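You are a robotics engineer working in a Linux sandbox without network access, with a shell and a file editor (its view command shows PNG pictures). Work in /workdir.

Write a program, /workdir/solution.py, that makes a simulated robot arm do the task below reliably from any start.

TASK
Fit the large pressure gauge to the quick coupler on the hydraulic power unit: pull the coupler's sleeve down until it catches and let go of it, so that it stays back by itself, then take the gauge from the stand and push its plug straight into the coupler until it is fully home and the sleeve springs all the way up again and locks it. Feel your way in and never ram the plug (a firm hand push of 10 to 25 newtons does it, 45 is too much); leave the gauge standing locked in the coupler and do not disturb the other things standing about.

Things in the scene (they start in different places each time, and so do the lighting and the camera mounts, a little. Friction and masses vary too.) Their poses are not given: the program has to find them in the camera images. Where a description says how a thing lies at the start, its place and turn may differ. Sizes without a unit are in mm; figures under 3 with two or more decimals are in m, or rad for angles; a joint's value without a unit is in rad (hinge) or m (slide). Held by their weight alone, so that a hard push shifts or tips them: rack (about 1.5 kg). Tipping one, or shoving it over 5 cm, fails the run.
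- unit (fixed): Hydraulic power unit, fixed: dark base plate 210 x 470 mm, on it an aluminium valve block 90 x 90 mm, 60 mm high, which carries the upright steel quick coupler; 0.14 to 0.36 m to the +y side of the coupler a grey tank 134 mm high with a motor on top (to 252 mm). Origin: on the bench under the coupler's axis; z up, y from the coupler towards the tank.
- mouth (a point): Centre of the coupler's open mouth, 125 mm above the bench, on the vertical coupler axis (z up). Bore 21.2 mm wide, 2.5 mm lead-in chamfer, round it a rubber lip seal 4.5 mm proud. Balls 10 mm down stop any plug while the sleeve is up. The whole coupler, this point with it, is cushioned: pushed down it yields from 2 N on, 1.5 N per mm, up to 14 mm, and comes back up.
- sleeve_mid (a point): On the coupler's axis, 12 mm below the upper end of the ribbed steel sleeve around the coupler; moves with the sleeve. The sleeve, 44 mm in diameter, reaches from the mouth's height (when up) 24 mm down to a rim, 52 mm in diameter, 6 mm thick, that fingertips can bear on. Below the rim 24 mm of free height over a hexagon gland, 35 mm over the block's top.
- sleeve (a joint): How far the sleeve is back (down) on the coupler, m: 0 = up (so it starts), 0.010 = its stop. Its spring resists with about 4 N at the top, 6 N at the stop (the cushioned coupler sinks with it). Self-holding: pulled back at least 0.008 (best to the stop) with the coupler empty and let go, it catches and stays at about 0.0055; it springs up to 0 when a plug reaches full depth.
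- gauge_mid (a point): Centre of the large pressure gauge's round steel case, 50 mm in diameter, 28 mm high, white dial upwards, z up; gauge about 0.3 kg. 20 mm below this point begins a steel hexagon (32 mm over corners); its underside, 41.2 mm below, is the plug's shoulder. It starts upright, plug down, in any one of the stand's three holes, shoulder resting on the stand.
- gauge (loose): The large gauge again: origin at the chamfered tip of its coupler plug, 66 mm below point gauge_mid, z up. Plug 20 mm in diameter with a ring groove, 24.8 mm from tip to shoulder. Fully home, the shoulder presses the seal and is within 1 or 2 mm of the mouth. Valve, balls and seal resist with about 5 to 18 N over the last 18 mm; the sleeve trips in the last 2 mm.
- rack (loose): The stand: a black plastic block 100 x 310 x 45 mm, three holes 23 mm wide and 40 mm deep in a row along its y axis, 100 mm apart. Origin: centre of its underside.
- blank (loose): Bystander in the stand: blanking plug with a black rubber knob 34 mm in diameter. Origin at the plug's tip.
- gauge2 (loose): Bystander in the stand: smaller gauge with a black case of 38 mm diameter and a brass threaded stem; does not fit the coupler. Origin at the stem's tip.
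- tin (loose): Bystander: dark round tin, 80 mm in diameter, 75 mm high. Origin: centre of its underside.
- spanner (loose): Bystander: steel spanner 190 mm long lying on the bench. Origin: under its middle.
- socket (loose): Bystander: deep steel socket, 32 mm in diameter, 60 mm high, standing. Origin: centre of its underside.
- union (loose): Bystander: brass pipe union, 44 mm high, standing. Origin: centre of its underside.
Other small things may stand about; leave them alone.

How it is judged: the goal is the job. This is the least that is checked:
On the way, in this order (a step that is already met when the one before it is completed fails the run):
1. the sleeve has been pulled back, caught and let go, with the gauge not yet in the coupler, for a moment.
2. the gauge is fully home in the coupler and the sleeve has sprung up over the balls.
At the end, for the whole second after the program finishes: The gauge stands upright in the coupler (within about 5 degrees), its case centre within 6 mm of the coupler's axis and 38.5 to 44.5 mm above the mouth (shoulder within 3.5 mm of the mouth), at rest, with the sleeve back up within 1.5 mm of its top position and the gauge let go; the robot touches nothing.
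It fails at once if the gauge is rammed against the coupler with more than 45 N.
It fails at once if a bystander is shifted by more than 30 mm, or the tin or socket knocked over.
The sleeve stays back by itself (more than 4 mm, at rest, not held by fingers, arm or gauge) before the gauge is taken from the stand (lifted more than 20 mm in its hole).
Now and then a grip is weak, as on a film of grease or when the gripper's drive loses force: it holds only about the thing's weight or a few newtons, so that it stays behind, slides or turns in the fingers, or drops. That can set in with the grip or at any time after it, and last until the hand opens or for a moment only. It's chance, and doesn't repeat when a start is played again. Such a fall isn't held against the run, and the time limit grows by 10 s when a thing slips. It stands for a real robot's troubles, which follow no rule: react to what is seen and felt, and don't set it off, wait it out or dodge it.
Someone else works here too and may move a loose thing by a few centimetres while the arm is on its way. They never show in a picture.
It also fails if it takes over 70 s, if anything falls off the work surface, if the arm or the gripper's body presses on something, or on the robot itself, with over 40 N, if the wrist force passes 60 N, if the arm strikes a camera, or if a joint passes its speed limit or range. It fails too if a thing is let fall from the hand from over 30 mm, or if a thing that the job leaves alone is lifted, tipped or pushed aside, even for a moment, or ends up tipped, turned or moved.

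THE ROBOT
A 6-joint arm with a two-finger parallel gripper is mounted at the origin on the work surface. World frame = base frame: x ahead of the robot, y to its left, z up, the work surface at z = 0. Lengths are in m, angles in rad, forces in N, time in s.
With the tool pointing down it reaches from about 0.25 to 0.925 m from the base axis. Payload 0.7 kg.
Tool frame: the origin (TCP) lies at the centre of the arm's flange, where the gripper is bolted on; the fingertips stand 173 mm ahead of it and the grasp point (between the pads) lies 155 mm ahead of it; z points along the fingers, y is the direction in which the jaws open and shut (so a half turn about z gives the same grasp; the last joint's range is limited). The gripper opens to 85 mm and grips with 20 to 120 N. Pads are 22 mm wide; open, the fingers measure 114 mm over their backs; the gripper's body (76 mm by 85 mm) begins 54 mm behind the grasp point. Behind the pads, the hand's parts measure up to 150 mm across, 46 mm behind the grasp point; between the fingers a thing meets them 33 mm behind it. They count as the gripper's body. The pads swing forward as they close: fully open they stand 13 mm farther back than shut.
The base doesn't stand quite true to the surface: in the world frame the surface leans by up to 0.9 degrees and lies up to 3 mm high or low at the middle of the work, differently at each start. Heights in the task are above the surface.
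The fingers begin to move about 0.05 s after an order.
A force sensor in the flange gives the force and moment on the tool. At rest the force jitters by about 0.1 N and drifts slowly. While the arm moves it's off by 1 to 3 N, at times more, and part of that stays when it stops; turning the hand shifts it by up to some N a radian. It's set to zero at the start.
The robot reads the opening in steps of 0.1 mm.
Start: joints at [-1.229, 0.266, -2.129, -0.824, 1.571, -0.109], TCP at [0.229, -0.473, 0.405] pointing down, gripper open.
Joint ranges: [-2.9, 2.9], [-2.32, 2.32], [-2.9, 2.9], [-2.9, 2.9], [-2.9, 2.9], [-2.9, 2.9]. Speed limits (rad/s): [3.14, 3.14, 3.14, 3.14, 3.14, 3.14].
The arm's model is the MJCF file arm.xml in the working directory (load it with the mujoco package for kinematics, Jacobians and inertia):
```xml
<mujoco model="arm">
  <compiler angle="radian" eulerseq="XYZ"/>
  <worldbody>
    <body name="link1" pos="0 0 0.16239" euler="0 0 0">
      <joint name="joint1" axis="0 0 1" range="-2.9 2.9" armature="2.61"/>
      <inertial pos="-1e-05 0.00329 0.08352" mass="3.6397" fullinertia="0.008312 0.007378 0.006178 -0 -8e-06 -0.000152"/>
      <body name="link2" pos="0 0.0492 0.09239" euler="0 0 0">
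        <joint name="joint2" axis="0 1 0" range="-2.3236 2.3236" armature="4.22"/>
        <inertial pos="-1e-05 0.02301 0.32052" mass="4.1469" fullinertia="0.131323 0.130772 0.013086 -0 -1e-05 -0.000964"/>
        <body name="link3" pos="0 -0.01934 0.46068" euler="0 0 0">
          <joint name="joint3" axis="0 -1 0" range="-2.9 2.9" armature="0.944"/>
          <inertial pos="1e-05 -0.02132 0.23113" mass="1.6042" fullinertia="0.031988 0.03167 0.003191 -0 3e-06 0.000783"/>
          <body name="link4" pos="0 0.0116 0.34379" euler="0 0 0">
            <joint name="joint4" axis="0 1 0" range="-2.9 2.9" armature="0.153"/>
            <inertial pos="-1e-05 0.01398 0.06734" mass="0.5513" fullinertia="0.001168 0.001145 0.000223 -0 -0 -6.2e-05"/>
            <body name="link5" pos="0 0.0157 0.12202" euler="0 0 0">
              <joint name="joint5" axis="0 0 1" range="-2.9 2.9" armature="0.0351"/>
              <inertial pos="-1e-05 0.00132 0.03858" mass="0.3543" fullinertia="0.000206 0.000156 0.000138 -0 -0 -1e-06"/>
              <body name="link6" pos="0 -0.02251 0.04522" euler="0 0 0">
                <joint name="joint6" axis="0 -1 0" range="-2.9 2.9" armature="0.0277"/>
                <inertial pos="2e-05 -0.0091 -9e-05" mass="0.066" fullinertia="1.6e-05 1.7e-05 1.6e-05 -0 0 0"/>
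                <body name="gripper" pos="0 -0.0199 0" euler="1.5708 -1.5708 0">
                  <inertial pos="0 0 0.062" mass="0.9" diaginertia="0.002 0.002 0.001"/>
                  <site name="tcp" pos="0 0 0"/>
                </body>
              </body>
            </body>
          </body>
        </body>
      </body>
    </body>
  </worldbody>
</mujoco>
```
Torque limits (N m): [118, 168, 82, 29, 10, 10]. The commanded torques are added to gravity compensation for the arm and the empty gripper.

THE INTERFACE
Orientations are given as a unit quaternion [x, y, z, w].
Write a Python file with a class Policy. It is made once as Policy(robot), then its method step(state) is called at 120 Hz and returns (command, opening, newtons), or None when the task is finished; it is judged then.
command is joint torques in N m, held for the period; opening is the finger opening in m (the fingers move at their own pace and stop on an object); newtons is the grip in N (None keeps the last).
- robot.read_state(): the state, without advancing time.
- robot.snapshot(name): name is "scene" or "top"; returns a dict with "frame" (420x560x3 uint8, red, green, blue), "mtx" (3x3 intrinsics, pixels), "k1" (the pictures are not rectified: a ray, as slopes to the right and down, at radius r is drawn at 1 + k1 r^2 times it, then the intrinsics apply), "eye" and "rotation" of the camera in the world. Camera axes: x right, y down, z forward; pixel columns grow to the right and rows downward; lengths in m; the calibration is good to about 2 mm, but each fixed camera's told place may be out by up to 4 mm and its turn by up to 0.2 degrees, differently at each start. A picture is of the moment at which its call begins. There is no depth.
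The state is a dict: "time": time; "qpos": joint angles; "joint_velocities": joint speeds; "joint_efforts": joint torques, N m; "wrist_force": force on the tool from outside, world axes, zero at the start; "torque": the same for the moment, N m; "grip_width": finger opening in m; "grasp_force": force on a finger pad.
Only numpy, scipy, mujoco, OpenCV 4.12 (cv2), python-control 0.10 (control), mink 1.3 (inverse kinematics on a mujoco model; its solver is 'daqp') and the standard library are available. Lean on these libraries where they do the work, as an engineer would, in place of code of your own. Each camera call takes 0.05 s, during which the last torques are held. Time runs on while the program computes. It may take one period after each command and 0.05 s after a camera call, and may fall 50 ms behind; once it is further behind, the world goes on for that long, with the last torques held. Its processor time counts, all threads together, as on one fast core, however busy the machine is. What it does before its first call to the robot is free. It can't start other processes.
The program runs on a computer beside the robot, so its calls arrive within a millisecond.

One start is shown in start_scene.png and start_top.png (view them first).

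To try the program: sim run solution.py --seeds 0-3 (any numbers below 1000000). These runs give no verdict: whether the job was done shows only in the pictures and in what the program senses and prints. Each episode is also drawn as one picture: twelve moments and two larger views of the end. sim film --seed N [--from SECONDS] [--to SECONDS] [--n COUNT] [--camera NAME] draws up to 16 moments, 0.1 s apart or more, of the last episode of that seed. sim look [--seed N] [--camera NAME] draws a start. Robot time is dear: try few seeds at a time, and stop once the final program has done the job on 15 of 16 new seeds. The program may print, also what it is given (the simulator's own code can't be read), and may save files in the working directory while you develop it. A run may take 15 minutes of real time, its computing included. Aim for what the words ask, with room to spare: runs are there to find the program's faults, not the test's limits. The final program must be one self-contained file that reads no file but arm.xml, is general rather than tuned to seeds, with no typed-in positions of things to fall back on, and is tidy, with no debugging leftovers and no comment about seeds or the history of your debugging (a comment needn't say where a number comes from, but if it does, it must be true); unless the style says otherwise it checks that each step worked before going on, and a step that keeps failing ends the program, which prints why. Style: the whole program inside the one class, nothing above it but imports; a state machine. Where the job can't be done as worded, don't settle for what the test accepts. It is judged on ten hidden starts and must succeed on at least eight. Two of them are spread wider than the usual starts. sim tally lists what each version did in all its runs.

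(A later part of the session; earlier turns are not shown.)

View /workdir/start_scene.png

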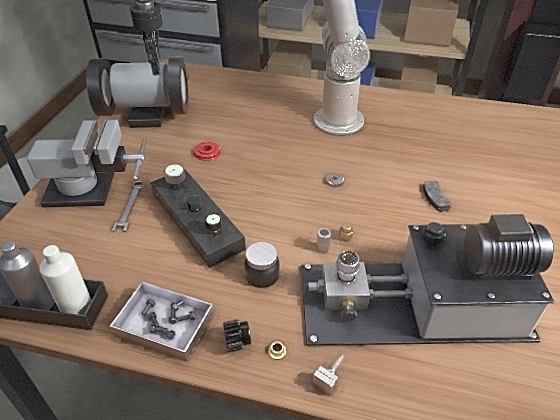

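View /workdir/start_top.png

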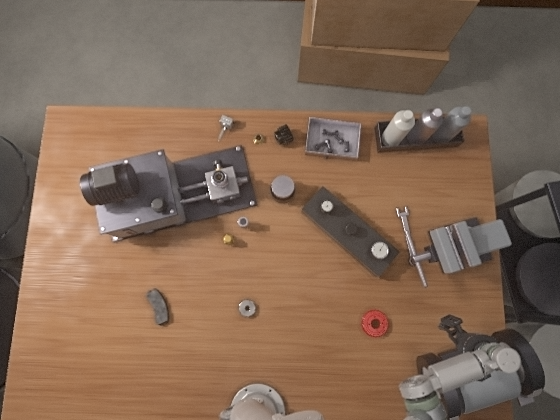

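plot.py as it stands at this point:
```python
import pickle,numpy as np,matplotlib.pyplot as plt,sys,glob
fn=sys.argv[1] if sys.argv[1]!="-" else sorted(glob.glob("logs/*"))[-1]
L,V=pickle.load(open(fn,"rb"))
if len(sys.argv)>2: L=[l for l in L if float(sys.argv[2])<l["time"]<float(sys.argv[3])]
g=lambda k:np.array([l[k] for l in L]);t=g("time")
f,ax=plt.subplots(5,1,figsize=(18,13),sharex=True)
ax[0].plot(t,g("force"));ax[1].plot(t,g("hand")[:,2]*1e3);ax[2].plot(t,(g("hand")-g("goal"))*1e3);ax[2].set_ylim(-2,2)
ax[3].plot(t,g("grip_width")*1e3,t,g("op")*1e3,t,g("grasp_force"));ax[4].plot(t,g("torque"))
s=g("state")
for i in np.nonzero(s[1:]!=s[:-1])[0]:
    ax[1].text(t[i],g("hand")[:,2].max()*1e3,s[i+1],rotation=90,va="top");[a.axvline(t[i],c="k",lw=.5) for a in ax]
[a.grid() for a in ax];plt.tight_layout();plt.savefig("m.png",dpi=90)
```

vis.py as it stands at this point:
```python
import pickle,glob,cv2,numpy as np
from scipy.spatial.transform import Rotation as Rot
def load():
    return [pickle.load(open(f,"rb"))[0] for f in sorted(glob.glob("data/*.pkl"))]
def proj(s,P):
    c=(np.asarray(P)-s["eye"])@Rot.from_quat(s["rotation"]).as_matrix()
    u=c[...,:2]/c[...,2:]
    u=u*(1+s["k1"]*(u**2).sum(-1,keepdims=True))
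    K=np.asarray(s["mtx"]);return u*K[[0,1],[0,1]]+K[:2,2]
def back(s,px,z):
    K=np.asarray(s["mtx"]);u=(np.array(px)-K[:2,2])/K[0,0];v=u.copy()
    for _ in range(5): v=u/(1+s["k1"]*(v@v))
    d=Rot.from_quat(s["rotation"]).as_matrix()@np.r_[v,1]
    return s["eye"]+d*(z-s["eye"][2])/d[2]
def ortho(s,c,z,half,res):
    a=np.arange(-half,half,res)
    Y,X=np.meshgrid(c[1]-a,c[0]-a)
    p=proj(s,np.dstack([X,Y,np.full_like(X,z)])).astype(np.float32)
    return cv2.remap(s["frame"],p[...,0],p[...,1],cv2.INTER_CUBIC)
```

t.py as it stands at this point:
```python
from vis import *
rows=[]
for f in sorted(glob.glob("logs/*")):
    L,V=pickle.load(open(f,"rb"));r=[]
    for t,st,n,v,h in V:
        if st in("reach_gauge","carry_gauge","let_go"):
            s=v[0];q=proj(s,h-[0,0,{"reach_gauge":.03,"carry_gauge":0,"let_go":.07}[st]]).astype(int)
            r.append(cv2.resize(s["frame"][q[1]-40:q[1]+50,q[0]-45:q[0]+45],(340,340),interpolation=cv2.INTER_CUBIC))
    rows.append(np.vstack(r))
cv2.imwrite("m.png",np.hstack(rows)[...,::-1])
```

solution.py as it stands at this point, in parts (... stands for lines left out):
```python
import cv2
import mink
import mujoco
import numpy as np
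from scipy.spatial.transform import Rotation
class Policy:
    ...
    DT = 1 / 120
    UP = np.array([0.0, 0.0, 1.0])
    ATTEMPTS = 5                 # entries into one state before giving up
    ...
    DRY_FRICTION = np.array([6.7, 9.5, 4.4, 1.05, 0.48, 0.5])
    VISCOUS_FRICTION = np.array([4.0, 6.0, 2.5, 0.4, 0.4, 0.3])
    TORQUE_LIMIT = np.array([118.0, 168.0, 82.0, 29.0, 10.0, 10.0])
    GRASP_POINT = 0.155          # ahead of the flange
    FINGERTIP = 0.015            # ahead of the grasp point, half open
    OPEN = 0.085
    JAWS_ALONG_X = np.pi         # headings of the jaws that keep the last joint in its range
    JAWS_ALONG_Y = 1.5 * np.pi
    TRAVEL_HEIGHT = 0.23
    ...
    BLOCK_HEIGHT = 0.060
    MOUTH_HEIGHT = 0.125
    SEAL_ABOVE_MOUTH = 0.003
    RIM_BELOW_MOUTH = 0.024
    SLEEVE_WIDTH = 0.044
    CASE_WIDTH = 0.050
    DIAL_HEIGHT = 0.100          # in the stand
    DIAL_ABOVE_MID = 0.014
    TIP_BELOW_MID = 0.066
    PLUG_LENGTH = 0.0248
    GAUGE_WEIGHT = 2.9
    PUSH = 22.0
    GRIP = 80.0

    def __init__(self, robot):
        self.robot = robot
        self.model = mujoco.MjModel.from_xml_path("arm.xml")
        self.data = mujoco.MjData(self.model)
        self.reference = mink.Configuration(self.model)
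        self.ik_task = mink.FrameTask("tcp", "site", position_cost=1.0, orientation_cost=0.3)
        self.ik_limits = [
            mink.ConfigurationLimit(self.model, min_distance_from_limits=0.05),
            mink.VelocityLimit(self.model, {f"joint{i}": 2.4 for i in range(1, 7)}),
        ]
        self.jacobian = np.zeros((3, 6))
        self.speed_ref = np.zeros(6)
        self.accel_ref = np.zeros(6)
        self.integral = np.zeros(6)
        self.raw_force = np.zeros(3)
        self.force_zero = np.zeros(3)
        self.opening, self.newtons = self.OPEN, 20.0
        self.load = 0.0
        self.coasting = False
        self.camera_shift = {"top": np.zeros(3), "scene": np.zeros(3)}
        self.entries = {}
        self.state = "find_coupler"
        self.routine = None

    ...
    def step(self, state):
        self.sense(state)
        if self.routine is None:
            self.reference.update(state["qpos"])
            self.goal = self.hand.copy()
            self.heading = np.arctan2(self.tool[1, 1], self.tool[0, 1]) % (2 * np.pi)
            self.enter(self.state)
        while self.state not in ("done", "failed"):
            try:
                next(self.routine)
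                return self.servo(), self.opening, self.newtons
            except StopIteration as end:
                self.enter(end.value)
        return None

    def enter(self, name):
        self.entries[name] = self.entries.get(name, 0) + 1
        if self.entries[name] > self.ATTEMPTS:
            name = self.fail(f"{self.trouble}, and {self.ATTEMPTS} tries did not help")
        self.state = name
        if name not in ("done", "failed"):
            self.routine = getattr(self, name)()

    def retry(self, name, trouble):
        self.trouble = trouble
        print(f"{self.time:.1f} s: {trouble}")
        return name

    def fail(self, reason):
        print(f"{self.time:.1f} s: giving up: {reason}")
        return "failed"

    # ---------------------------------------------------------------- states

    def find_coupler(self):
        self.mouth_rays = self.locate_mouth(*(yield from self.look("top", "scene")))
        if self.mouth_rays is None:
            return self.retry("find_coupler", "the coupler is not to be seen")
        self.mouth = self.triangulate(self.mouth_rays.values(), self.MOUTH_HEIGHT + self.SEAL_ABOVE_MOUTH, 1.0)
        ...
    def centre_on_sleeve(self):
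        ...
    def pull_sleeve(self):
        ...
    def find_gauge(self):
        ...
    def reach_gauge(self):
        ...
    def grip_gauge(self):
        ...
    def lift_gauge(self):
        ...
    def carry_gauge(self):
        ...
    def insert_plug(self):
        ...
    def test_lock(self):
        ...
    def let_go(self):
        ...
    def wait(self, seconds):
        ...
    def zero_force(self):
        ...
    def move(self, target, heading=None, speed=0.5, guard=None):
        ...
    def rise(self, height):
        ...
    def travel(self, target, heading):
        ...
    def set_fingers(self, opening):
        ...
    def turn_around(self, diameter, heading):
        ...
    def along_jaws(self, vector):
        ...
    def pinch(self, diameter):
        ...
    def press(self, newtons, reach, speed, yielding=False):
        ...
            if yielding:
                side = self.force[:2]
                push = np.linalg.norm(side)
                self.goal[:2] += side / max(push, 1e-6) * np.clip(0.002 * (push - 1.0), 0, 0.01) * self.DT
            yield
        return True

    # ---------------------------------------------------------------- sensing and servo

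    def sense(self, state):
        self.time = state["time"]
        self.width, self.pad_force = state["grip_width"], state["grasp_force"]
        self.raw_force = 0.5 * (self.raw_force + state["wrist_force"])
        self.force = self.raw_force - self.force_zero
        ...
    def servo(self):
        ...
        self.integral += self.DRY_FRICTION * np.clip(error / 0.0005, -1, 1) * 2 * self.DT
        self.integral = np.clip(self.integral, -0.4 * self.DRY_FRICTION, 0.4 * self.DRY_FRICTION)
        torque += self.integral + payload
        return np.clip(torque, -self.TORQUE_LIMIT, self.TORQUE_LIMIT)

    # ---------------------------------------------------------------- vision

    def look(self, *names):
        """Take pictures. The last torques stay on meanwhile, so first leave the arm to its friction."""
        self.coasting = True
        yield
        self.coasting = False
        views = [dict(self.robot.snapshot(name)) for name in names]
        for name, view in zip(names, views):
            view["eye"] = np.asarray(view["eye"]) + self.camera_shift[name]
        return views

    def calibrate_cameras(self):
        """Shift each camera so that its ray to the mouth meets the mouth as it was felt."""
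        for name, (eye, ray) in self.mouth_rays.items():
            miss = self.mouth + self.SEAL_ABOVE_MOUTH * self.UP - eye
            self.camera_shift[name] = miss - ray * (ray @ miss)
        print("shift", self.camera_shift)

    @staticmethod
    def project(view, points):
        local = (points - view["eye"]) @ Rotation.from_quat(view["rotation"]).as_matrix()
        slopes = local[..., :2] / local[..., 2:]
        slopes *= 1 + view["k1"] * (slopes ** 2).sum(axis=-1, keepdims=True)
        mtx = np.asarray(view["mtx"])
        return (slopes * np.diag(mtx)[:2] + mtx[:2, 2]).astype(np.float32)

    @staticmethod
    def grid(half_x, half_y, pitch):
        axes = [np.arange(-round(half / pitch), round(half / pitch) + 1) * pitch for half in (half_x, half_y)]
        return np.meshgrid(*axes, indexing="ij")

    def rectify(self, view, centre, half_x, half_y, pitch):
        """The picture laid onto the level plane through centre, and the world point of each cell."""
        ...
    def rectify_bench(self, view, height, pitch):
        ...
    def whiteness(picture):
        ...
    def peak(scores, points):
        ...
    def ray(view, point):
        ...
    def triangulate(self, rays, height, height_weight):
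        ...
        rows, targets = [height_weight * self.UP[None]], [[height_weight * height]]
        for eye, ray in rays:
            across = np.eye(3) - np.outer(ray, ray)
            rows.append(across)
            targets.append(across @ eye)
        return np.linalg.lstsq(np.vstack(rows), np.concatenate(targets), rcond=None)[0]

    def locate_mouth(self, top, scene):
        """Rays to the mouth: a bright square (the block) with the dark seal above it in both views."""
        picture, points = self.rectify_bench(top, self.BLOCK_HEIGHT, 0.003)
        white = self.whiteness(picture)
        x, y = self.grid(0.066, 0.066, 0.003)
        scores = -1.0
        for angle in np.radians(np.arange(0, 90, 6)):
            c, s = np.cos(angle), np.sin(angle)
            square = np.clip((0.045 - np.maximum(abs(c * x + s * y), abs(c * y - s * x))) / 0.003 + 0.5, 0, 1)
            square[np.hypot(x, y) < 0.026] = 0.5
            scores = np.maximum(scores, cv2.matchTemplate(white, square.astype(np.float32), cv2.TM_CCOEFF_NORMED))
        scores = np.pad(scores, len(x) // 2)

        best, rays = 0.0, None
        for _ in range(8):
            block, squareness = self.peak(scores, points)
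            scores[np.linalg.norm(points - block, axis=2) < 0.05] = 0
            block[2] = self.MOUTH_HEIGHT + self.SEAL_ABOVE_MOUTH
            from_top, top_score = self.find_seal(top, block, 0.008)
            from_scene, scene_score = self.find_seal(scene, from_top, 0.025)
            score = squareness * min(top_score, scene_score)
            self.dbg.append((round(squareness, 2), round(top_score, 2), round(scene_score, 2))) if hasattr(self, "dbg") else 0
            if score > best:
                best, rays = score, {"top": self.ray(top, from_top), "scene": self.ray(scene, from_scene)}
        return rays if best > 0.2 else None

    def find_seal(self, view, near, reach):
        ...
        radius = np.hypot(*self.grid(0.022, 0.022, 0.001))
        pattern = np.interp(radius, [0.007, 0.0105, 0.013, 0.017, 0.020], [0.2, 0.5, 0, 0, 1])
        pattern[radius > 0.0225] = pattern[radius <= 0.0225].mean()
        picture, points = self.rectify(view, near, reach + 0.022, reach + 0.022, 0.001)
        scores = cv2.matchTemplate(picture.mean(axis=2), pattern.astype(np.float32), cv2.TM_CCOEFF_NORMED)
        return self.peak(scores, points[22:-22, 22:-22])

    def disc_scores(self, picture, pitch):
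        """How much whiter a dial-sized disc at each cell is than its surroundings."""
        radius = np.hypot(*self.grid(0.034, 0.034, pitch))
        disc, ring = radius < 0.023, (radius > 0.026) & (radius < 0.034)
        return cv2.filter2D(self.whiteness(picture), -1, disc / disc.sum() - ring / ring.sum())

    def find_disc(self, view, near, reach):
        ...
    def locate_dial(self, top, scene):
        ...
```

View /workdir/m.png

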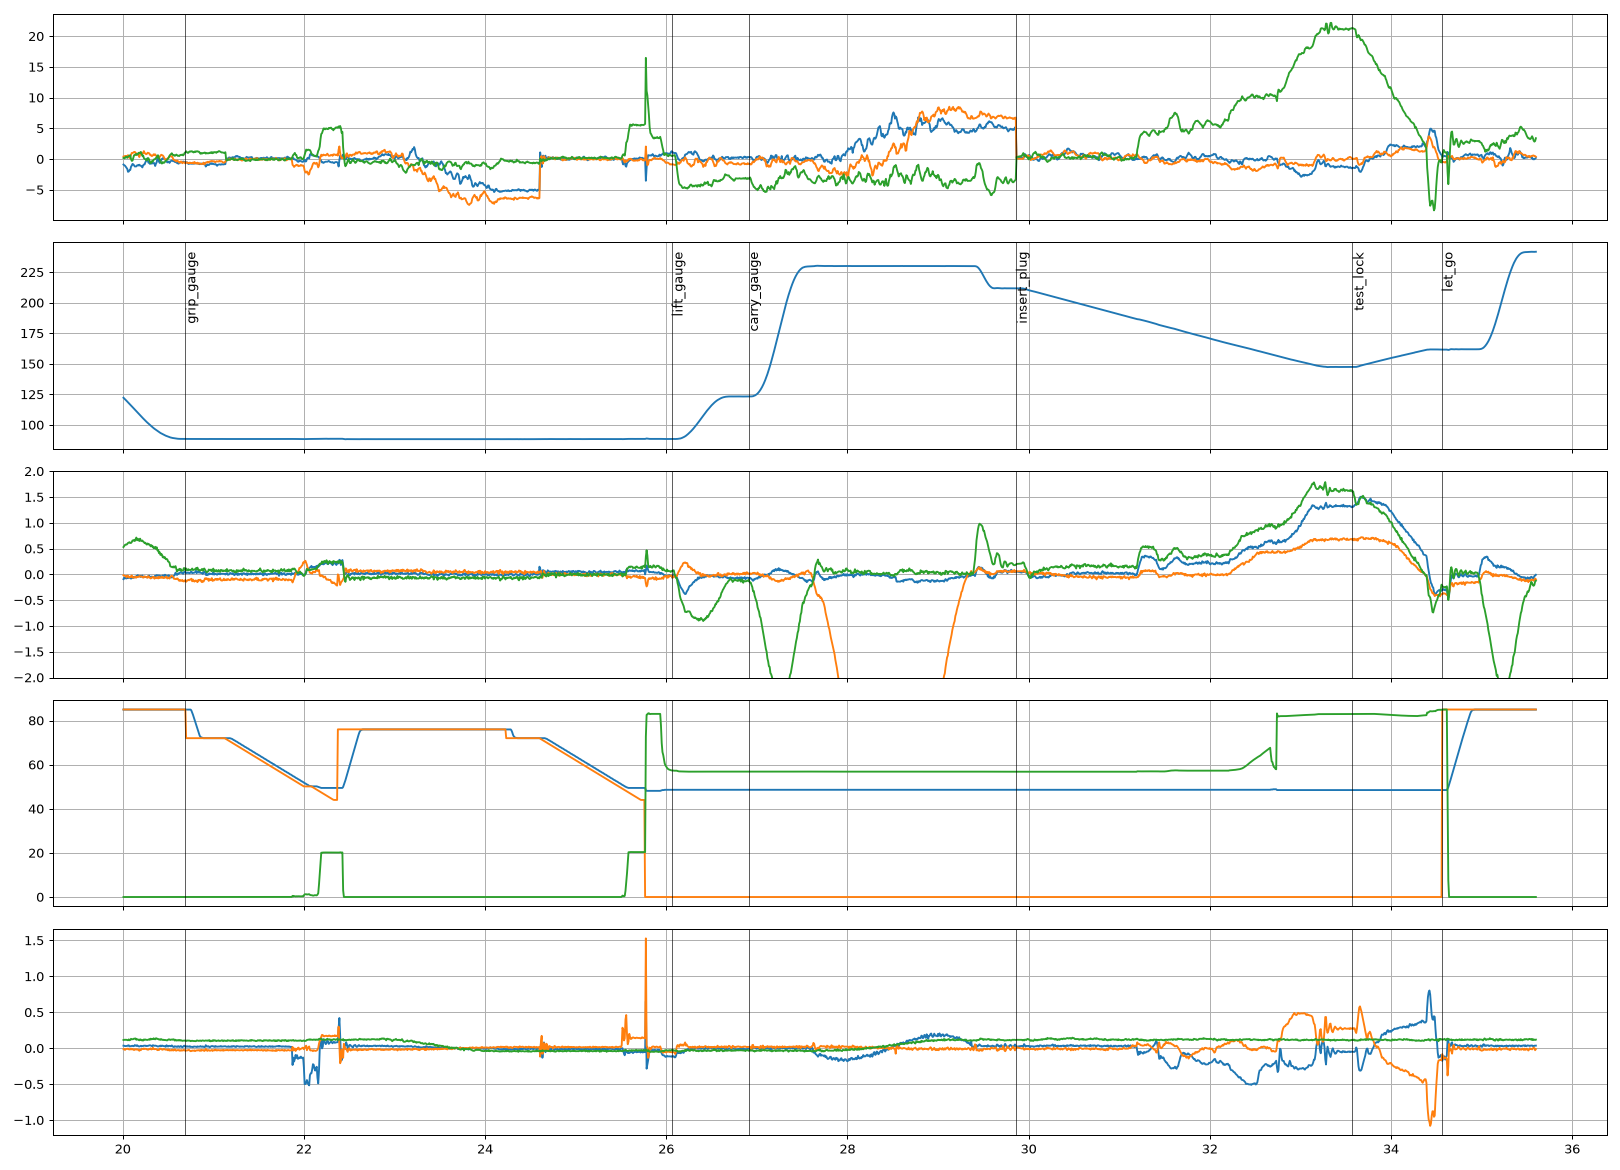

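```bash
cd /workdir; python plot.py logs/1799218317339494433.pkl 2 20; cat > t.py <<'E'
from vis import *
from solution import Policy
np.set_printoptions(precision=1,suppress=True)
p=Policy(None)
def fd(v,near,R,cap):
    pic,pts=p.rectify(v,near,.064,.064,.001);r=np.hypot(*p.grid(.034,.034,.001));d,g=r<R,(r>R+.003)&(r<.034)
    return p.peak(cv2.filter2D(np.minimum(p.whiteness(pic),cap),-1,d/d.sum()-g/g.sum())[34:-34,34:-34],pts[34:-34,34:-34])
for f in sorted(glob.glob("logs/*")):
    L,V=pickle.load(open(f,"rb"))
    for t,st,n,v,h in V:
        if st in("reach_gauge","carry_gauge"):
            c=h+[0,0,-.035 if st=="reach_gauge" else .011]
            print(st,[((a[0]-c)[:2]*1e3,round(a[1])) for a in [fd(v[0],c,.023,255),fd(v[0],c,.023,130),fd(v[0],c,.016,130)]])
for d in load():
    g=p.locate_dial(d["top"],d["scene"]);print([round(fd(d[n],g,R,130)[1]) for n in("top","scene") for R in(.023,.016)],end="  ")
    pic,pts=p.rectify_bench(d["top"],.1,.003);S=p.disc_scores(pic,.003);r=np.linalg.norm(pts-g,axis=2);S[(r<.08)|(r>.22)]=0
    S=np.minimum(S,cv2.dilate(p.disc_scores(p.rectify_bench(d["scene"],.1,.003)[0],.003),np.ones((11,11))));g=p.peak(S,pts)[0]
    print([round(fd(d[n],g,R,130)[1]) for n in("top","scene") for R in(.023,.016)])
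E
python t.py
```

View /workdir/m.png

```text
reach_gauge [(array([ 0., -1.]), 136), (array([ 0., -1.]), 60), (array([4., 4.]), 42)]
carry_gauge [(array([-15.,  -1.]), 105), (array([-16.,  -1.]), 64), (array([-23.,  -4.]), 51)]
reach_gauge [(array([1., 0.]), 153), (array([1., 0.]), 78), (array([-6., -2.]), 58)]
carry_gauge [(array([-3., -1.]), 123), (array([-3.,  0.]), 59), (array([-9., -1.]), 48)]
reach_gauge [(array([1., 3.]), 141), (array([0., 2.]), 64), (array([6., 4.]), 49)]
carry_gauge [(array([-2.,  2.]), 95), (array([-2., -3.]), 52), (array([ 3., -5.]), 47)]
reach_gauge [(array([ 1., -1.]), 119), (array([ 1., -1.]), 66), (array([5., 1.]), 49)]
carry_gauge [(array([-14., -26.]), 22), (array([-12., -18.]), 21), (array([-10., -25.]), 37)]
reach_gauge [(array([1., 1.]), 144), (array([1., 1.]), 61), (array([ 4., -2.]), 46)]
carry_gauge [(array([-2.,  0.]), 92), (array([-24.,   7.]), 58), (array([-30.,   9.]), 59)]
[83, 56, 62, 43]  [48, 81, 46, 76]
[83, 56, 76, 56]  [46, 78, 41, 80]
[83, 56, 64, 46]  [44, 77, 38, 66]
[88, 60, 68, 50]  [55, 89, 46, 75]
[83, 61, 74, 56]  [43, 78, 42, 76]
[85, 61, 68, 49]  [46, 80, 38, 72]
[80, 53, 49, 36]  [45, 78, 36, 60]
[85, 57, 47, 35]  [47, 80, 49, 52]
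[74, 52, 50, 35]  [39, 78, 46, 70]
[78, 53, 60, 43]  [41, 72, 40, 64]
[76, 50, 69, 57]  [47, 80, 47, 75]
[85, 60, 61, 47]  [47, 81, 41, 73]
```

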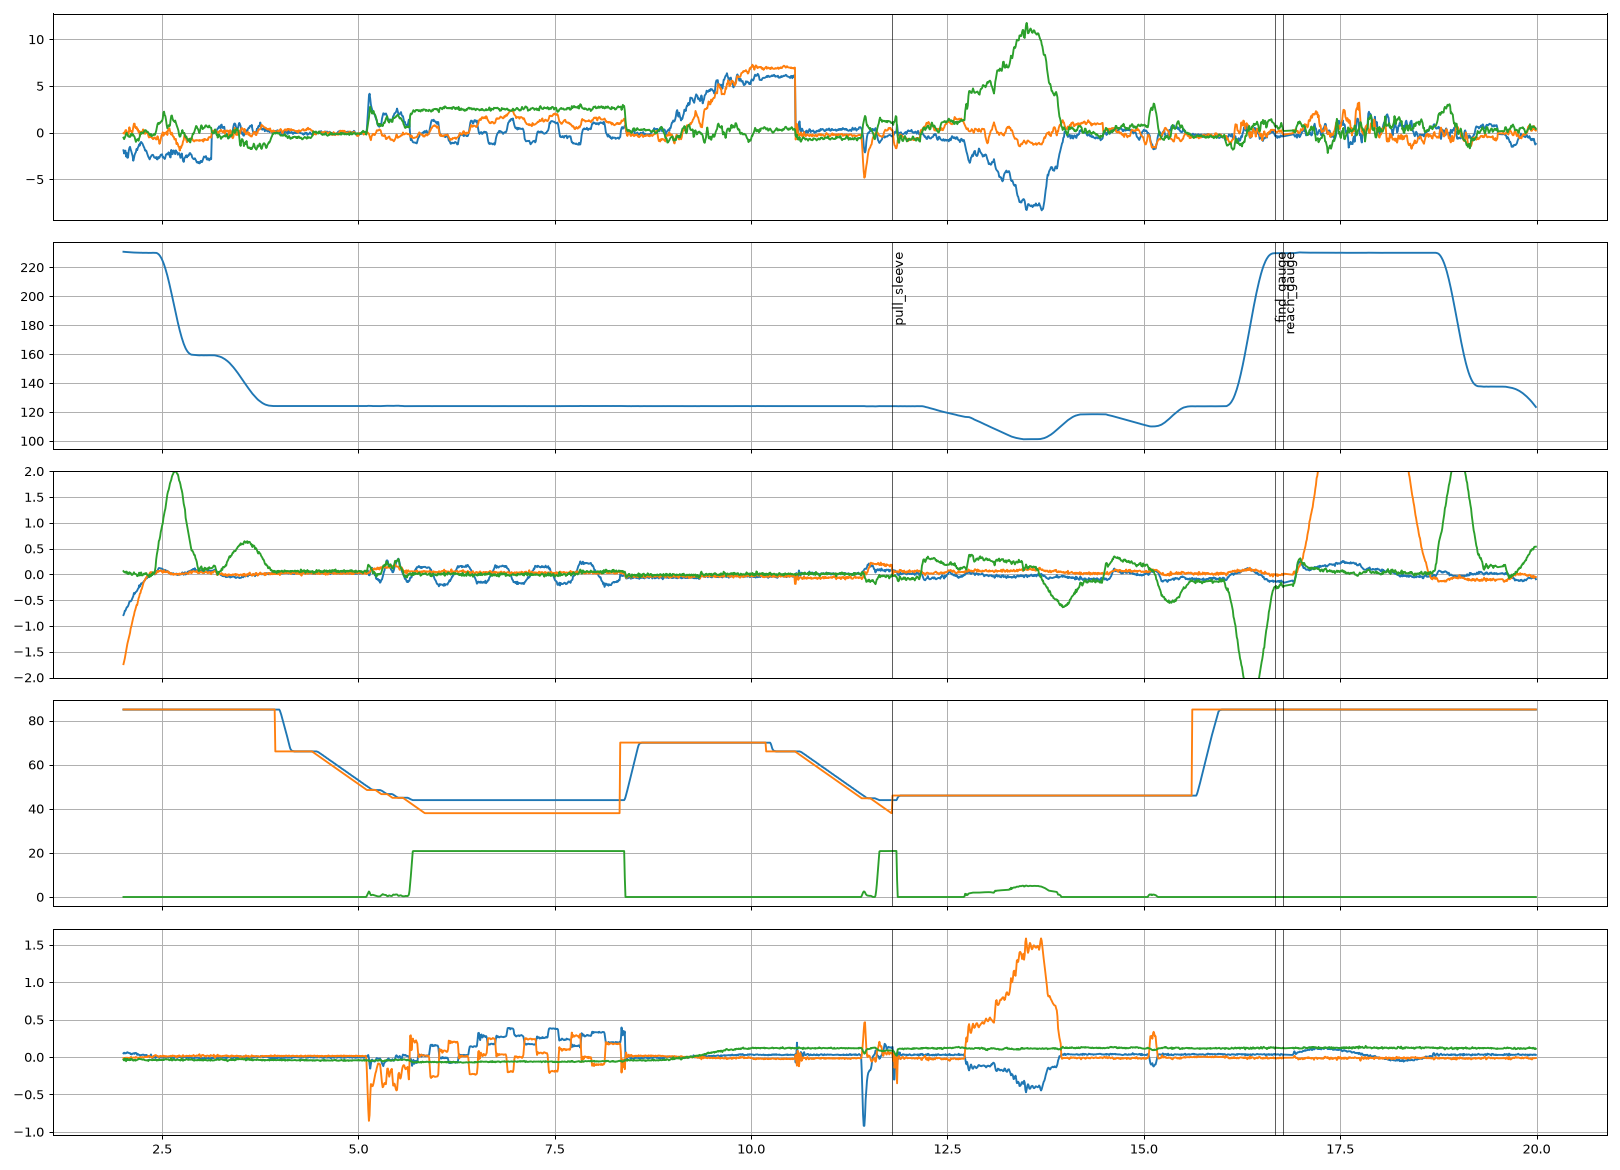

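```bash
cd /workdir; python - <<'E'
s=open("solution.py").read()
a=s.index("    # ---------------------------------------------------------------- states")
b=s.index("    # ---------------------------------------------------------------- sensing and servo")
s=s[:a]+'''    # ---------------------------------------------------------------- states: the sleeve

    def find_coupler(self):
        self.views = yield from self.look()
        self.mouth_rays = self.locate_mouth(self.views)
        if self.mouth_rays is None:
            return self.retry("find_coupler", "the coupler is not to be seen")
        seal = self.triangulate(self.mouth_rays.values(), self.MOUTH_HEIGHT + self.SEAL_ABOVE_MOUTH, 1.0)
        self.mouth = seal - self.SEAL_ABOVE_MOUTH * self.UP
        return "centre_on_sleeve"

    def centre_on_sleeve(self):
        """Pinch the sleeve along x, then along y, giving way to it: that finds the coupler's axis."""
        self.opening = self.OPEN
        yield from self.travel(self.mouth + 0.035 * self.UP, self.JAWS_ALONG_X)
        yield from self.zero_force()
        if not (yield from self.move(self.mouth, speed=0.08, guard=8.0)):
            return self.retry("centre_on_sleeve", "the fingers do not pass around the sleeve")
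        axis = self.mouth.copy()
        for heading in (self.JAWS_ALONG_X, self.JAWS_ALONG_Y):
            yield from self.turn_around(self.SLEEVE_WIDTH, heading)
            if not (yield from self.pinch(self.SLEEVE_WIDTH)):
                yield from self.set_fingers(self.OPEN)
                return self.retry("centre_on_sleeve", "the sleeve is not between the fingers")
            axis += self.along_jaws(self.hand - axis)
        self.mouth = axis
        return "pull_sleeve"

    def pull_sleeve(self):
        """Press the rim down to its stop, let go, and feel for the rim again: it must stay lower."""
        yield from self.set_fingers(self.SLEEVE_WIDTH + 0.002)
        yield from self.move(self.mouth)
        yield from self.zero_force()
        if not (yield from self.press(2.5, 0.025, 0.015)):
            yield from self.set_fingers(self.OPEN)
            return self.retry("centre_on_sleeve", "the sleeve's rim is not to be felt")
        self.rim_up = max(self.rim_up, self.hand[2])
        yield from self.press(12.0, 0.026, 0.025)
        yield from self.wait(0.15)
        yield from self.move(np.r_[self.mouth[:2], self.rim_up + 0.002], speed=0.05)
        yield from self.zero_force()
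        yield from self.press(2.5, 0.012, 0.015)
        held_back = self.rim_up - self.hand[2]
        yield from self.move(self.mouth, speed=0.05)
        if not 0.004 < held_back < 0.009:
            return self.retry("pull_sleeve", "the sleeve has not caught")
        self.report(f"the sleeve stays {1000 * held_back:.1f} mm back")
        self.mouth[2] = self.rim_up - self.FINGERTIP + self.RIM_BELOW_MOUTH
        self.calibrate_cameras()
        yield from self.set_fingers(self.OPEN)
        return "find_gauge"

    # ---------------------------------------------------------------- states: fetching the gauge

    def find_gauge(self):
        """Use the latest clear pictures; they are checked from close by before the hand goes down."""
        self.dial = self.locate_dial(self.views)
        if self.dial is None:
            return self.retry("stand_back", "the gauge is not to be seen in the stand")
        return "reach_gauge"

    def stand_back(self):
        """Take the arm out of both cameras' way and look afresh."""
        self.opening, self.load = self.OPEN, 0.0
        yield from self.travel(*self.lookout)
        yield from self.wait(0.1)
        self.views = yield from self.look()
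        if self.dial_in_coupler(self.views):
            return "regrip_in_coupler"
        return "find_gauge"

    def reach_gauge(self):
        self.opening = self.OPEN
        yield from self.travel(self.dial + 0.035 * self.UP, self.JAWS_ALONG_Y)
        yield from self.zero_force()
        views = yield from self.look("scene")
        seen = self.find_dial(views["scene"], self.dial, 0.06)
        if seen is None:
            return self.retry("stand_back", "the gauge is no longer under the hand")
        if np.linalg.norm(seen - self.dial) > 0.006:
            self.dial = seen
            return self.retry("reach_gauge", "the gauge has been moved")
        if not (yield from self.move(self.dial - self.DIAL_ABOVE_GRASP * self.UP, speed=0.08, guard=6.0)):
            return self.retry("stand_back", "the fingers do not pass around the gauge")
        return "centre_gauge"

    def centre_gauge(self):
        """Centre the case along y, then turn, so that the grip itself centres it along x."""
        if not (yield from self.pinch(self.CASE_WIDTH)):
            yield from self.set_fingers(self.OPEN)
            return self.retry("reach_gauge", "the gauge is not between the fingers")
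        yield from self.turn_around(self.CASE_WIDTH, self.JAWS_ALONG_X)
        return "grip_gauge"

    def grip_gauge(self):
        if not (yield from self.pinch(self.CASE_WIDTH)):
            yield from self.set_fingers(self.OPEN)
            return self.retry("reach_gauge", "the gauge is not between the fingers")
        if not (yield from self.tighten()):
            return self.retry("grip_gauge", "the grip on the gauge is weak")
        return "lift_gauge"

    def lift_gauge(self):
        """Draw the plug most of the way out of its hole; if the grip gives, set it back and start over."""
        seat = self.goal.copy()
        self.load = self.GAUGE_WEIGHT
        yield from self.move(seat + 0.018 * self.UP, speed=0.1)
        if self.grip_is_firm():
            return "carry_gauge"
        if self.holds_case():
            yield from self.press(self.GAUGE_WEIGHT, 0.018, 0.03)
        self.load = 0.0
        yield from self.set_fingers(self.OPEN)
        return self.retry("reach_gauge", "the gauge slips on lifting")

    def carry_gauge(self):
        above = self.mouth + (self.TIP_BELOW_GRASP + 0.035) * self.UP
        yield from self.rise(above[2])
        if self.holds_case():
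            yield from self.move(above)
        if not self.holds_case():
            return self.retry("stand_back", "the gauge has dropped from the fingers")
        return "enter_bore"

    # ---------------------------------------------------------------- states: fitting the gauge

    def enter_bore(self):
        """Feel for the bore. In it the plug sinks on under a light push; on its edge it does not."""
        jaws = self.along_jaws(np.ones(3))
        jaws /= np.linalg.norm(jaws)
        across = np.cross(self.UP, jaws)
        clear = self.goal[2]
        for x, y in self.SEARCH:
            yield from self.move(np.r_[(self.mouth + 0.001 * (x * across + y * jaws))[:2], clear], speed=0.05)
            yield from self.zero_force()
            yield from self.press(3.0, self.goal[2] - self.lowest_grasp(3.0), 0.035)
            first_touch = self.hand[2]
            yield from self.press(12.0, 0.012, 0.02)
            if not self.holds_case():
                return self.retry("stand_back", "the gauge has dropped from the fingers")
            if first_touch - self.hand[2] > 0.009 or first_touch < self.lowest_grasp(3.0) + 0.003:
                return "push_home"
            self.report("the plug stands on the edge of the mouth")
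            clear = first_touch + 0.005
            yield from self.rise(clear)
        return self.fail("the plug does not find the bore")

    def push_home(self):
        """A firm hand push. If the hand sinks deeper than the plug can, the fingers are sliding."""
        if not (yield from self.press(self.PUSH, self.goal[2] - self.lowest_grasp(self.PUSH), 0.02)):
            return self.retry("regrip_in_coupler", "the fingers slide on the gauge")
        yield from self.wait(0.3)
        return "test_lock"

    def test_lock(self):
        """Only the sleeve, sprung up over the balls, lets the plug stand a tug."""
        yield from self.press(1.0, 0.022, 0.025)
        slack = self.goal.copy()
        locked = yield from self.press(-self.TUG, 0.005, 0.012)
        if locked:
            yield from self.press(0.0, 0.005, 0.01)
            self.report("the gauge stands a tug")
            return "let_go"
        yield from self.move(slack, speed=0.03)
        return self.retry("regrip_in_coupler", "the gauge does not stand a tug")

    def regrip_in_coupler(self):
        self.load = 0.0
        yield from self.set_fingers(self.CASE_WIDTH + 0.026)
        grasp = self.mouth + (self.TIP_BELOW_GRASP - self.PLUG_LENGTH + 0.006) * self.UP
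        if np.linalg.norm(self.goal - grasp) > 0.05:
            yield from self.travel(grasp + 0.05 * self.UP, self.JAWS_ALONG_X)
        yield from self.zero_force()
        if not (yield from self.move(grasp, speed=0.06, guard=8.0)):
            return self.retry("stand_back", "the fingers do not pass around the gauge")
        if not (yield from self.pinch(self.CASE_WIDTH)):
            return self.retry("stand_back", "the gauge is not between the fingers")
        if not (yield from self.tighten()):
            return self.retry("regrip_in_coupler", "the grip on the gauge is weak")
        return "push_home"

    def let_go(self):
        self.load = 0.0
        yield from self.set_fingers(self.OPEN)
        yield from self.move(self.goal + 0.09 * self.UP, speed=0.3)
        yield from self.move(self.goal, self.JAWS_ALONG_Y)
        yield from self.wait(0.1)
        views = yield from self.look("scene")
        home = self.mouth + self.DIAL_ABOVE_SHOULDER * self.UP
        seen = self.find_dial(views["scene"], home, 0.03)
        print("final", None if seen is None else seen - home)
        if seen is None or np.linalg.norm(seen - home) > 0.008:
            return self.retry("stand_back", "the dial is not where a locked gauge has it")
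        self.report("the gauge is locked in the coupler")
        return "done"

    # ---------------------------------------------------------------- moves

    def wait(self, seconds):
        for _ in range(round(seconds / self.DT)):
            yield

    def zero_force(self):
        yield from self.wait(0.1)
        readings = []
        for _ in range(10):
            readings.append(self.raw_force)
            yield
        self.force_zero = np.mean(readings, axis=0)
        self.force = self.raw_force - self.force_zero

    def move(self, target, heading=None, speed=0.7, guard=None):
        """Smooth straight move. Stops and returns False if the force passes guard."""
        start, start_heading = self.goal.copy(), self.heading
        way = target - start
        turn = 0.0 if heading is None else heading - start_heading
        length = np.linalg.norm(way)
        seconds = max(1.875 * length / speed, np.sqrt(5.8 * length / 1.5), 1.875 * abs(turn) / 1.9, 0.05)
        for u in np.linspace(0, 1, int(seconds / self.DT) + 1)[1:]:
            share = u ** 3 * (10 - 15 * u + 6 * u * u)
            self.goal, self.heading = start + share * way, start_heading + share * turn
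            yield
            if guard is not None and np.linalg.norm(self.force) > guard:
                return False
        return True

    def rise(self, height):
        if self.goal[2] < height:
            yield from self.move(np.r_[self.goal[:2], height])

    def travel(self, target, heading):
        """Up, across and down, or for a short way no higher than the target."""
        if np.linalg.norm((target - self.goal)[:2]) > 0.07:
            height = max(self.TRAVEL_HEIGHT, target[2])
            yield from self.rise(height)
            yield from self.move(np.r_[target[:2], height], heading)
        yield from self.rise(target[2])
        yield from self.move(target, heading)

    def give_way(self, directions, threshold, gain):
        """Shift the goal with the part of the force, along directions, that is beyond threshold."""
        for direction in directions:
            push = self.force @ direction
            pace = np.clip(gain * (abs(push) - threshold), 0.0, 0.02)
            self.goal = self.goal + np.sign(push) * pace * self.DT * direction

    def press(self, newtons, reach, speed):
        """Move up or down, giving way sideways, until the upward force on the hand is newtons.

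        Returns False if reach is used up first.
        """
        start, pace = self.goal[2], 0.0
        direction = np.sign(self.force[2] - newtons)
        while (self.force[2] - newtons) * direction > 0:
            if abs(self.goal[2] - start) > reach:
                return False
            pace = min(pace + 0.3 * self.DT, speed, 0.006 + 0.008 * abs(self.force[2] - newtons))
            self.goal = self.goal + direction * pace * self.DT * self.UP
            self.give_way(np.eye(3)[:2], 1.5, 0.002)
            yield
        return True

    def lowest_grasp(self, newtons):
        """How low the hand may get with the plug home and the coupler's cushion loaded with newtons."""
        sunk = min((newtons - 2.0) / 1500, 0.014)
        return self.mouth[2] + self.TIP_BELOW_GRASP - self.PLUG_LENGTH - sunk - 0.007

    # ---------------------------------------------------------------- fingers

    def set_fingers(self, opening):
        self.opening, self.newtons = opening, 20.0
        yield from self.wait(0.12 + abs(opening - self.width) / 0.14)

    def turn_around(self, diameter, heading):
        if abs(heading - self.heading) > 0.01:
            yield from self.set_fingers(diameter + 0.026)
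            yield from self.move(self.goal, heading)

    def jaws(self):
        return np.array([np.cos(self.heading), np.sin(self.heading), 0.0])

    def along_jaws(self, vector):
        return self.jaws() * (self.jaws() @ vector)

    def pinch(self, diameter):
        """Close slowly on a round thing, giving way to the finger that touches first."""
        yield from self.set_fingers(diameter + 0.024)
        yield from self.zero_force()
        balanced = 0
        for _ in range(round(4.0 / self.DT)):
            push = abs(self.force @ self.jaws())
            self.give_way([self.jaws()], 0.5, 0.004 if self.pad_force < 10.0 else 0.0015)
            self.give_way([np.cross(self.UP, self.jaws()), self.UP], 2.0, 0.001)
            if push < 1.5:
                self.opening = max(self.opening - 0.025 * self.DT, diameter - 0.008)
            balanced = balanced + 1 if self.pad_force > 5.0 and push < 1.5 else 0
            if balanced > 20 or self.width < diameter - 0.004:
                break
            yield
        return abs(self.width - diameter) < 0.0025

    def tighten(self):
        """Build up the grip, rising as the pads swing forward. Returns whether it is firm."""
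        self.opening = 0.0
        for self.newtons in np.linspace(20.0, self.GRIP, 24):
            self.give_way(np.eye(3), 2.0, 0.001)
            yield
        yield from self.wait(0.1)
        return self.grip_is_firm()

    def holds_case(self):
        return abs(self.width - self.CASE_WIDTH) < 0.006

    def grip_is_firm(self):
        return self.holds_case() and self.pad_force > 0.9 * self.GRIP

'''+s[b:]
s=s.replace('''        jaws = self.along_jaws(np.ones(3))
        jaws /= np.linalg.norm(jaws)
''','''        jaws = self.jaws()
''')
s=s.replace('''    DIAL_ABOVE_MID = 0.014
    TIP_BELOW_MID = 0.066
''','''    DIAL_ABOVE_SHOULDER = 0.0552
    DIAL_ABOVE_GRASP = 0.014
    TIP_BELOW_GRASP = 0.069      # the half open pads stand 3 mm behind the grasp point
''')
s=s.replace('''    GRIP = 80.0
''','''    TUG = 10.0
    GRIP = 80.0
    # Where to try the plug, in mm across and along the jaws.
    SEARCH = [(0, 0), (3, 0), (-3, 0), (0, 3), (0, -3), (6, 0), (-6, 0), (9, 0), (-9, 0), (12, 0), (-12, 0)]
''')
s=s.replace('''        self.entries = {}
''','''        self.rim_up = -np.inf
        self.entries = {}
        self.trouble = ""
''')
s=s.replace('''            self.enter(self.state)
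''','''            self.lookout = self.goal.copy(), self.heading
            self.enter(self.state)
''')
s=s.replace('''    def retry(self, name, trouble):
        self.trouble = trouble
        print(f"{self.time:.1f} s: {trouble}")
        return name

    def fail(self, reason):
        print(f"{self.time:.1f} s: giving up: {reason}")
''','''    def report(self, news):
        print(f"{self.time:.1f} s: {news}")

    def retry(self, name, trouble):
        self.trouble = trouble
        self.report(trouble)
        return name

    def fail(self, reason):
        self.report(f"giving up: {reason}")
''')
a=s.index("    def look(self");b=s.index("    @staticmethod\n    def project")
s=s[:a]+'''    def look(self, *names):
        """Take pictures. The last torques stay on meanwhile, so first leave the arm to its friction."""
        self.coasting = True
        yield
        self.coasting = False
        views = {name: dict(self.robot.snapshot(name)) for name in names or self.camera_shift}
        for name, view in views.items():
            view["eye"] = np.asarray(view["eye"]) + self.camera_shift[name]
        return views

    def calibrate_cameras(self):
        """Shift each camera so that its ray to the mouth meets the mouth as it was felt."""
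        for name, (eye, ray) in self.mouth_rays.items():
            miss = self.mouth + self.SEAL_ABOVE_MOUTH * self.UP - eye
            self.camera_shift[name] = miss - ray * (ray @ miss)
            self.views[name]["eye"] = eye + self.camera_shift[name]

'''+s[b:]
s=s.replace("def locate_mouth(self, top, scene):","def locate_mouth(self, views):").replace('''        picture, points = self.rectify_bench(top, self.BLOCK''','''        top, scene = views["top"], views["scene"]
        picture, points = self.rectify_bench(top, self.BLOCK''')
s="".join(l for l in s.splitlines(True) if "self.dbg" not in l)
s=s.replace("best > 0.2 ","best > 0.15 ")
a=s.index("    def disc_scores")
s=s[:a]+'''    def disc_scores(self, picture, pitch, size=0.023):
        """How much whiter a disc of radius size at each cell is than its surroundings."""
        radius = np.hypot(*self.grid(0.034, 0.034, pitch))
        disc, ring = radius < size, (radius > size + 0.003) & (radius < 0.034)
        white = np.minimum(self.whiteness(picture), 150)     # capped, so that shadows matter little
        return cv2.filter2D(white, -1, disc / disc.sum() - ring / ring.sum())

    def find_dial(self, view, near, reach):
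        """Centre of the large dial on the level of near, or None; the small dial is told by its size."""
        picture, points = self.rectify(view, near, reach + 0.034, reach + 0.034, 0.001)
        inner = np.s_[34:-34, 34:-34]
        centre, score = self.peak(self.disc_scores(picture, 0.001)[inner], points[inner])
        close = np.linalg.norm(points - centre, axis=2) < 0.008
        small_score = self.disc_scores(picture, 0.001, 0.016)[close].max()
        return centre if score > max(35.0, small_score) else None

    def locate_dial(self, views):
        """Centre of the large dial, which both cameras must see at its height in the stand."""
        picture, points = self.rectify_bench(views["top"], self.DIAL_HEIGHT, 0.003)
        from_top = self.disc_scores(picture, 0.003)
        from_scene = self.disc_scores(self.rectify_bench(views["scene"], self.DIAL_HEIGHT, 0.003)[0], 0.003)
        scores = from_top + cv2.dilate(from_scene, np.ones((9, 9)))
        for _ in range(5):
            rough, _ = self.peak(scores, points)
            scores[np.linalg.norm(points - rough, axis=2) < 0.04] = 0
            centres = [self.find_dial(view, rough, 0.02) for view in views.values()]
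            if all(centre is not None for centre in centres):
                rays = [self.ray(view, centre) for view, centre in zip(views.values(), centres)]
                dial = self.triangulate(rays, self.DIAL_HEIGHT, 0.1)
                misses = [np.linalg.norm(np.cross(dial - eye, ray)) for eye, ray in rays]
                if max(misses) < 0.005 and abs(dial[2] - self.DIAL_HEIGHT) < 0.015:
                    return dial
        return None

    def dial_in_coupler(self, views):
        near = self.mouth + (self.DIAL_ABOVE_SHOULDER + 0.009) * self.UP
        return all(self.find_dial(view, near, 0.02) is not None for view in views.values())
'''
open("solution.py","w").write(s)
E
cat > t.py <<'E'
from vis import *
from solution import Policy
import time
np.set_printoptions(precision=4,suppress=True)
for d in load():
    p=Policy(None);r=p.locate_mouth(d);p.mouth=p.triangulate(r.values(),.128,1)-[0,0,.003];p.mouth_rays=r;p.views=d;p.calibrate_cameras()
    t=time.time();g=p.locate_dial(d);t=time.time()-t
    print(p.mouth,g,round(t,2),p.dial_in_coupler(d))
    # hide the large dial: nothing else may be taken for it
    for v in d.values():
        v["frame"]=v["frame"].copy();cv2.circle(v["frame"],tuple(int(x) for x in proj(v,g)),14,(60,60,60),-1)
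    print("   hidden:",p.locate_dial(d))
E
python t.py
```

```text
[0.6589 0.1614 0.1291] [ 0.5736 -0.1339  0.1029] 0.04 False
   hidden: None
[0.5521 0.2986 0.1231] [ 0.5365 -0.3792  0.0995] 0.04 False
   hidden: None
[0.5713 0.3125 0.1238] [ 0.5136 -0.2476  0.0967] 0.04 False
   hidden: None
[0.4612 0.135  0.1255] [ 0.5781 -0.2436  0.0969] 0.04 False
   hidden: None
[0.581  0.2787 0.1259] [ 0.394  -0.3717  0.0949] 0.04 False
   hidden: None
[0.5655 0.3082 0.1274] [ 0.519  -0.2587  0.1048] 0.04 False
   hidden: None
[0.5232 0.2426 0.1226] [ 0.545  -0.2688  0.0991] 0.04 False
   hidden: None
[0.656  0.1876 0.1248] [ 0.5675 -0.2037  0.1024] 0.04 False
   hidden: None
[0.5405 0.116  0.1245] [ 0.4641 -0.2754  0.1001] 0.04 False
   hidden: None
[0.6189 0.1915 0.1275] [ 0.5442 -0.2032  0.0992] 0.04 False
   hidden: None
[0.6282 0.2396 0.1223] [0.463  0.0011 0.1012] 0.04 False
   hidden: None
[0.6316 0.1316 0.1241] [ 0.5203 -0.3196  0.0984] 0.04 False
   hidden: None
```

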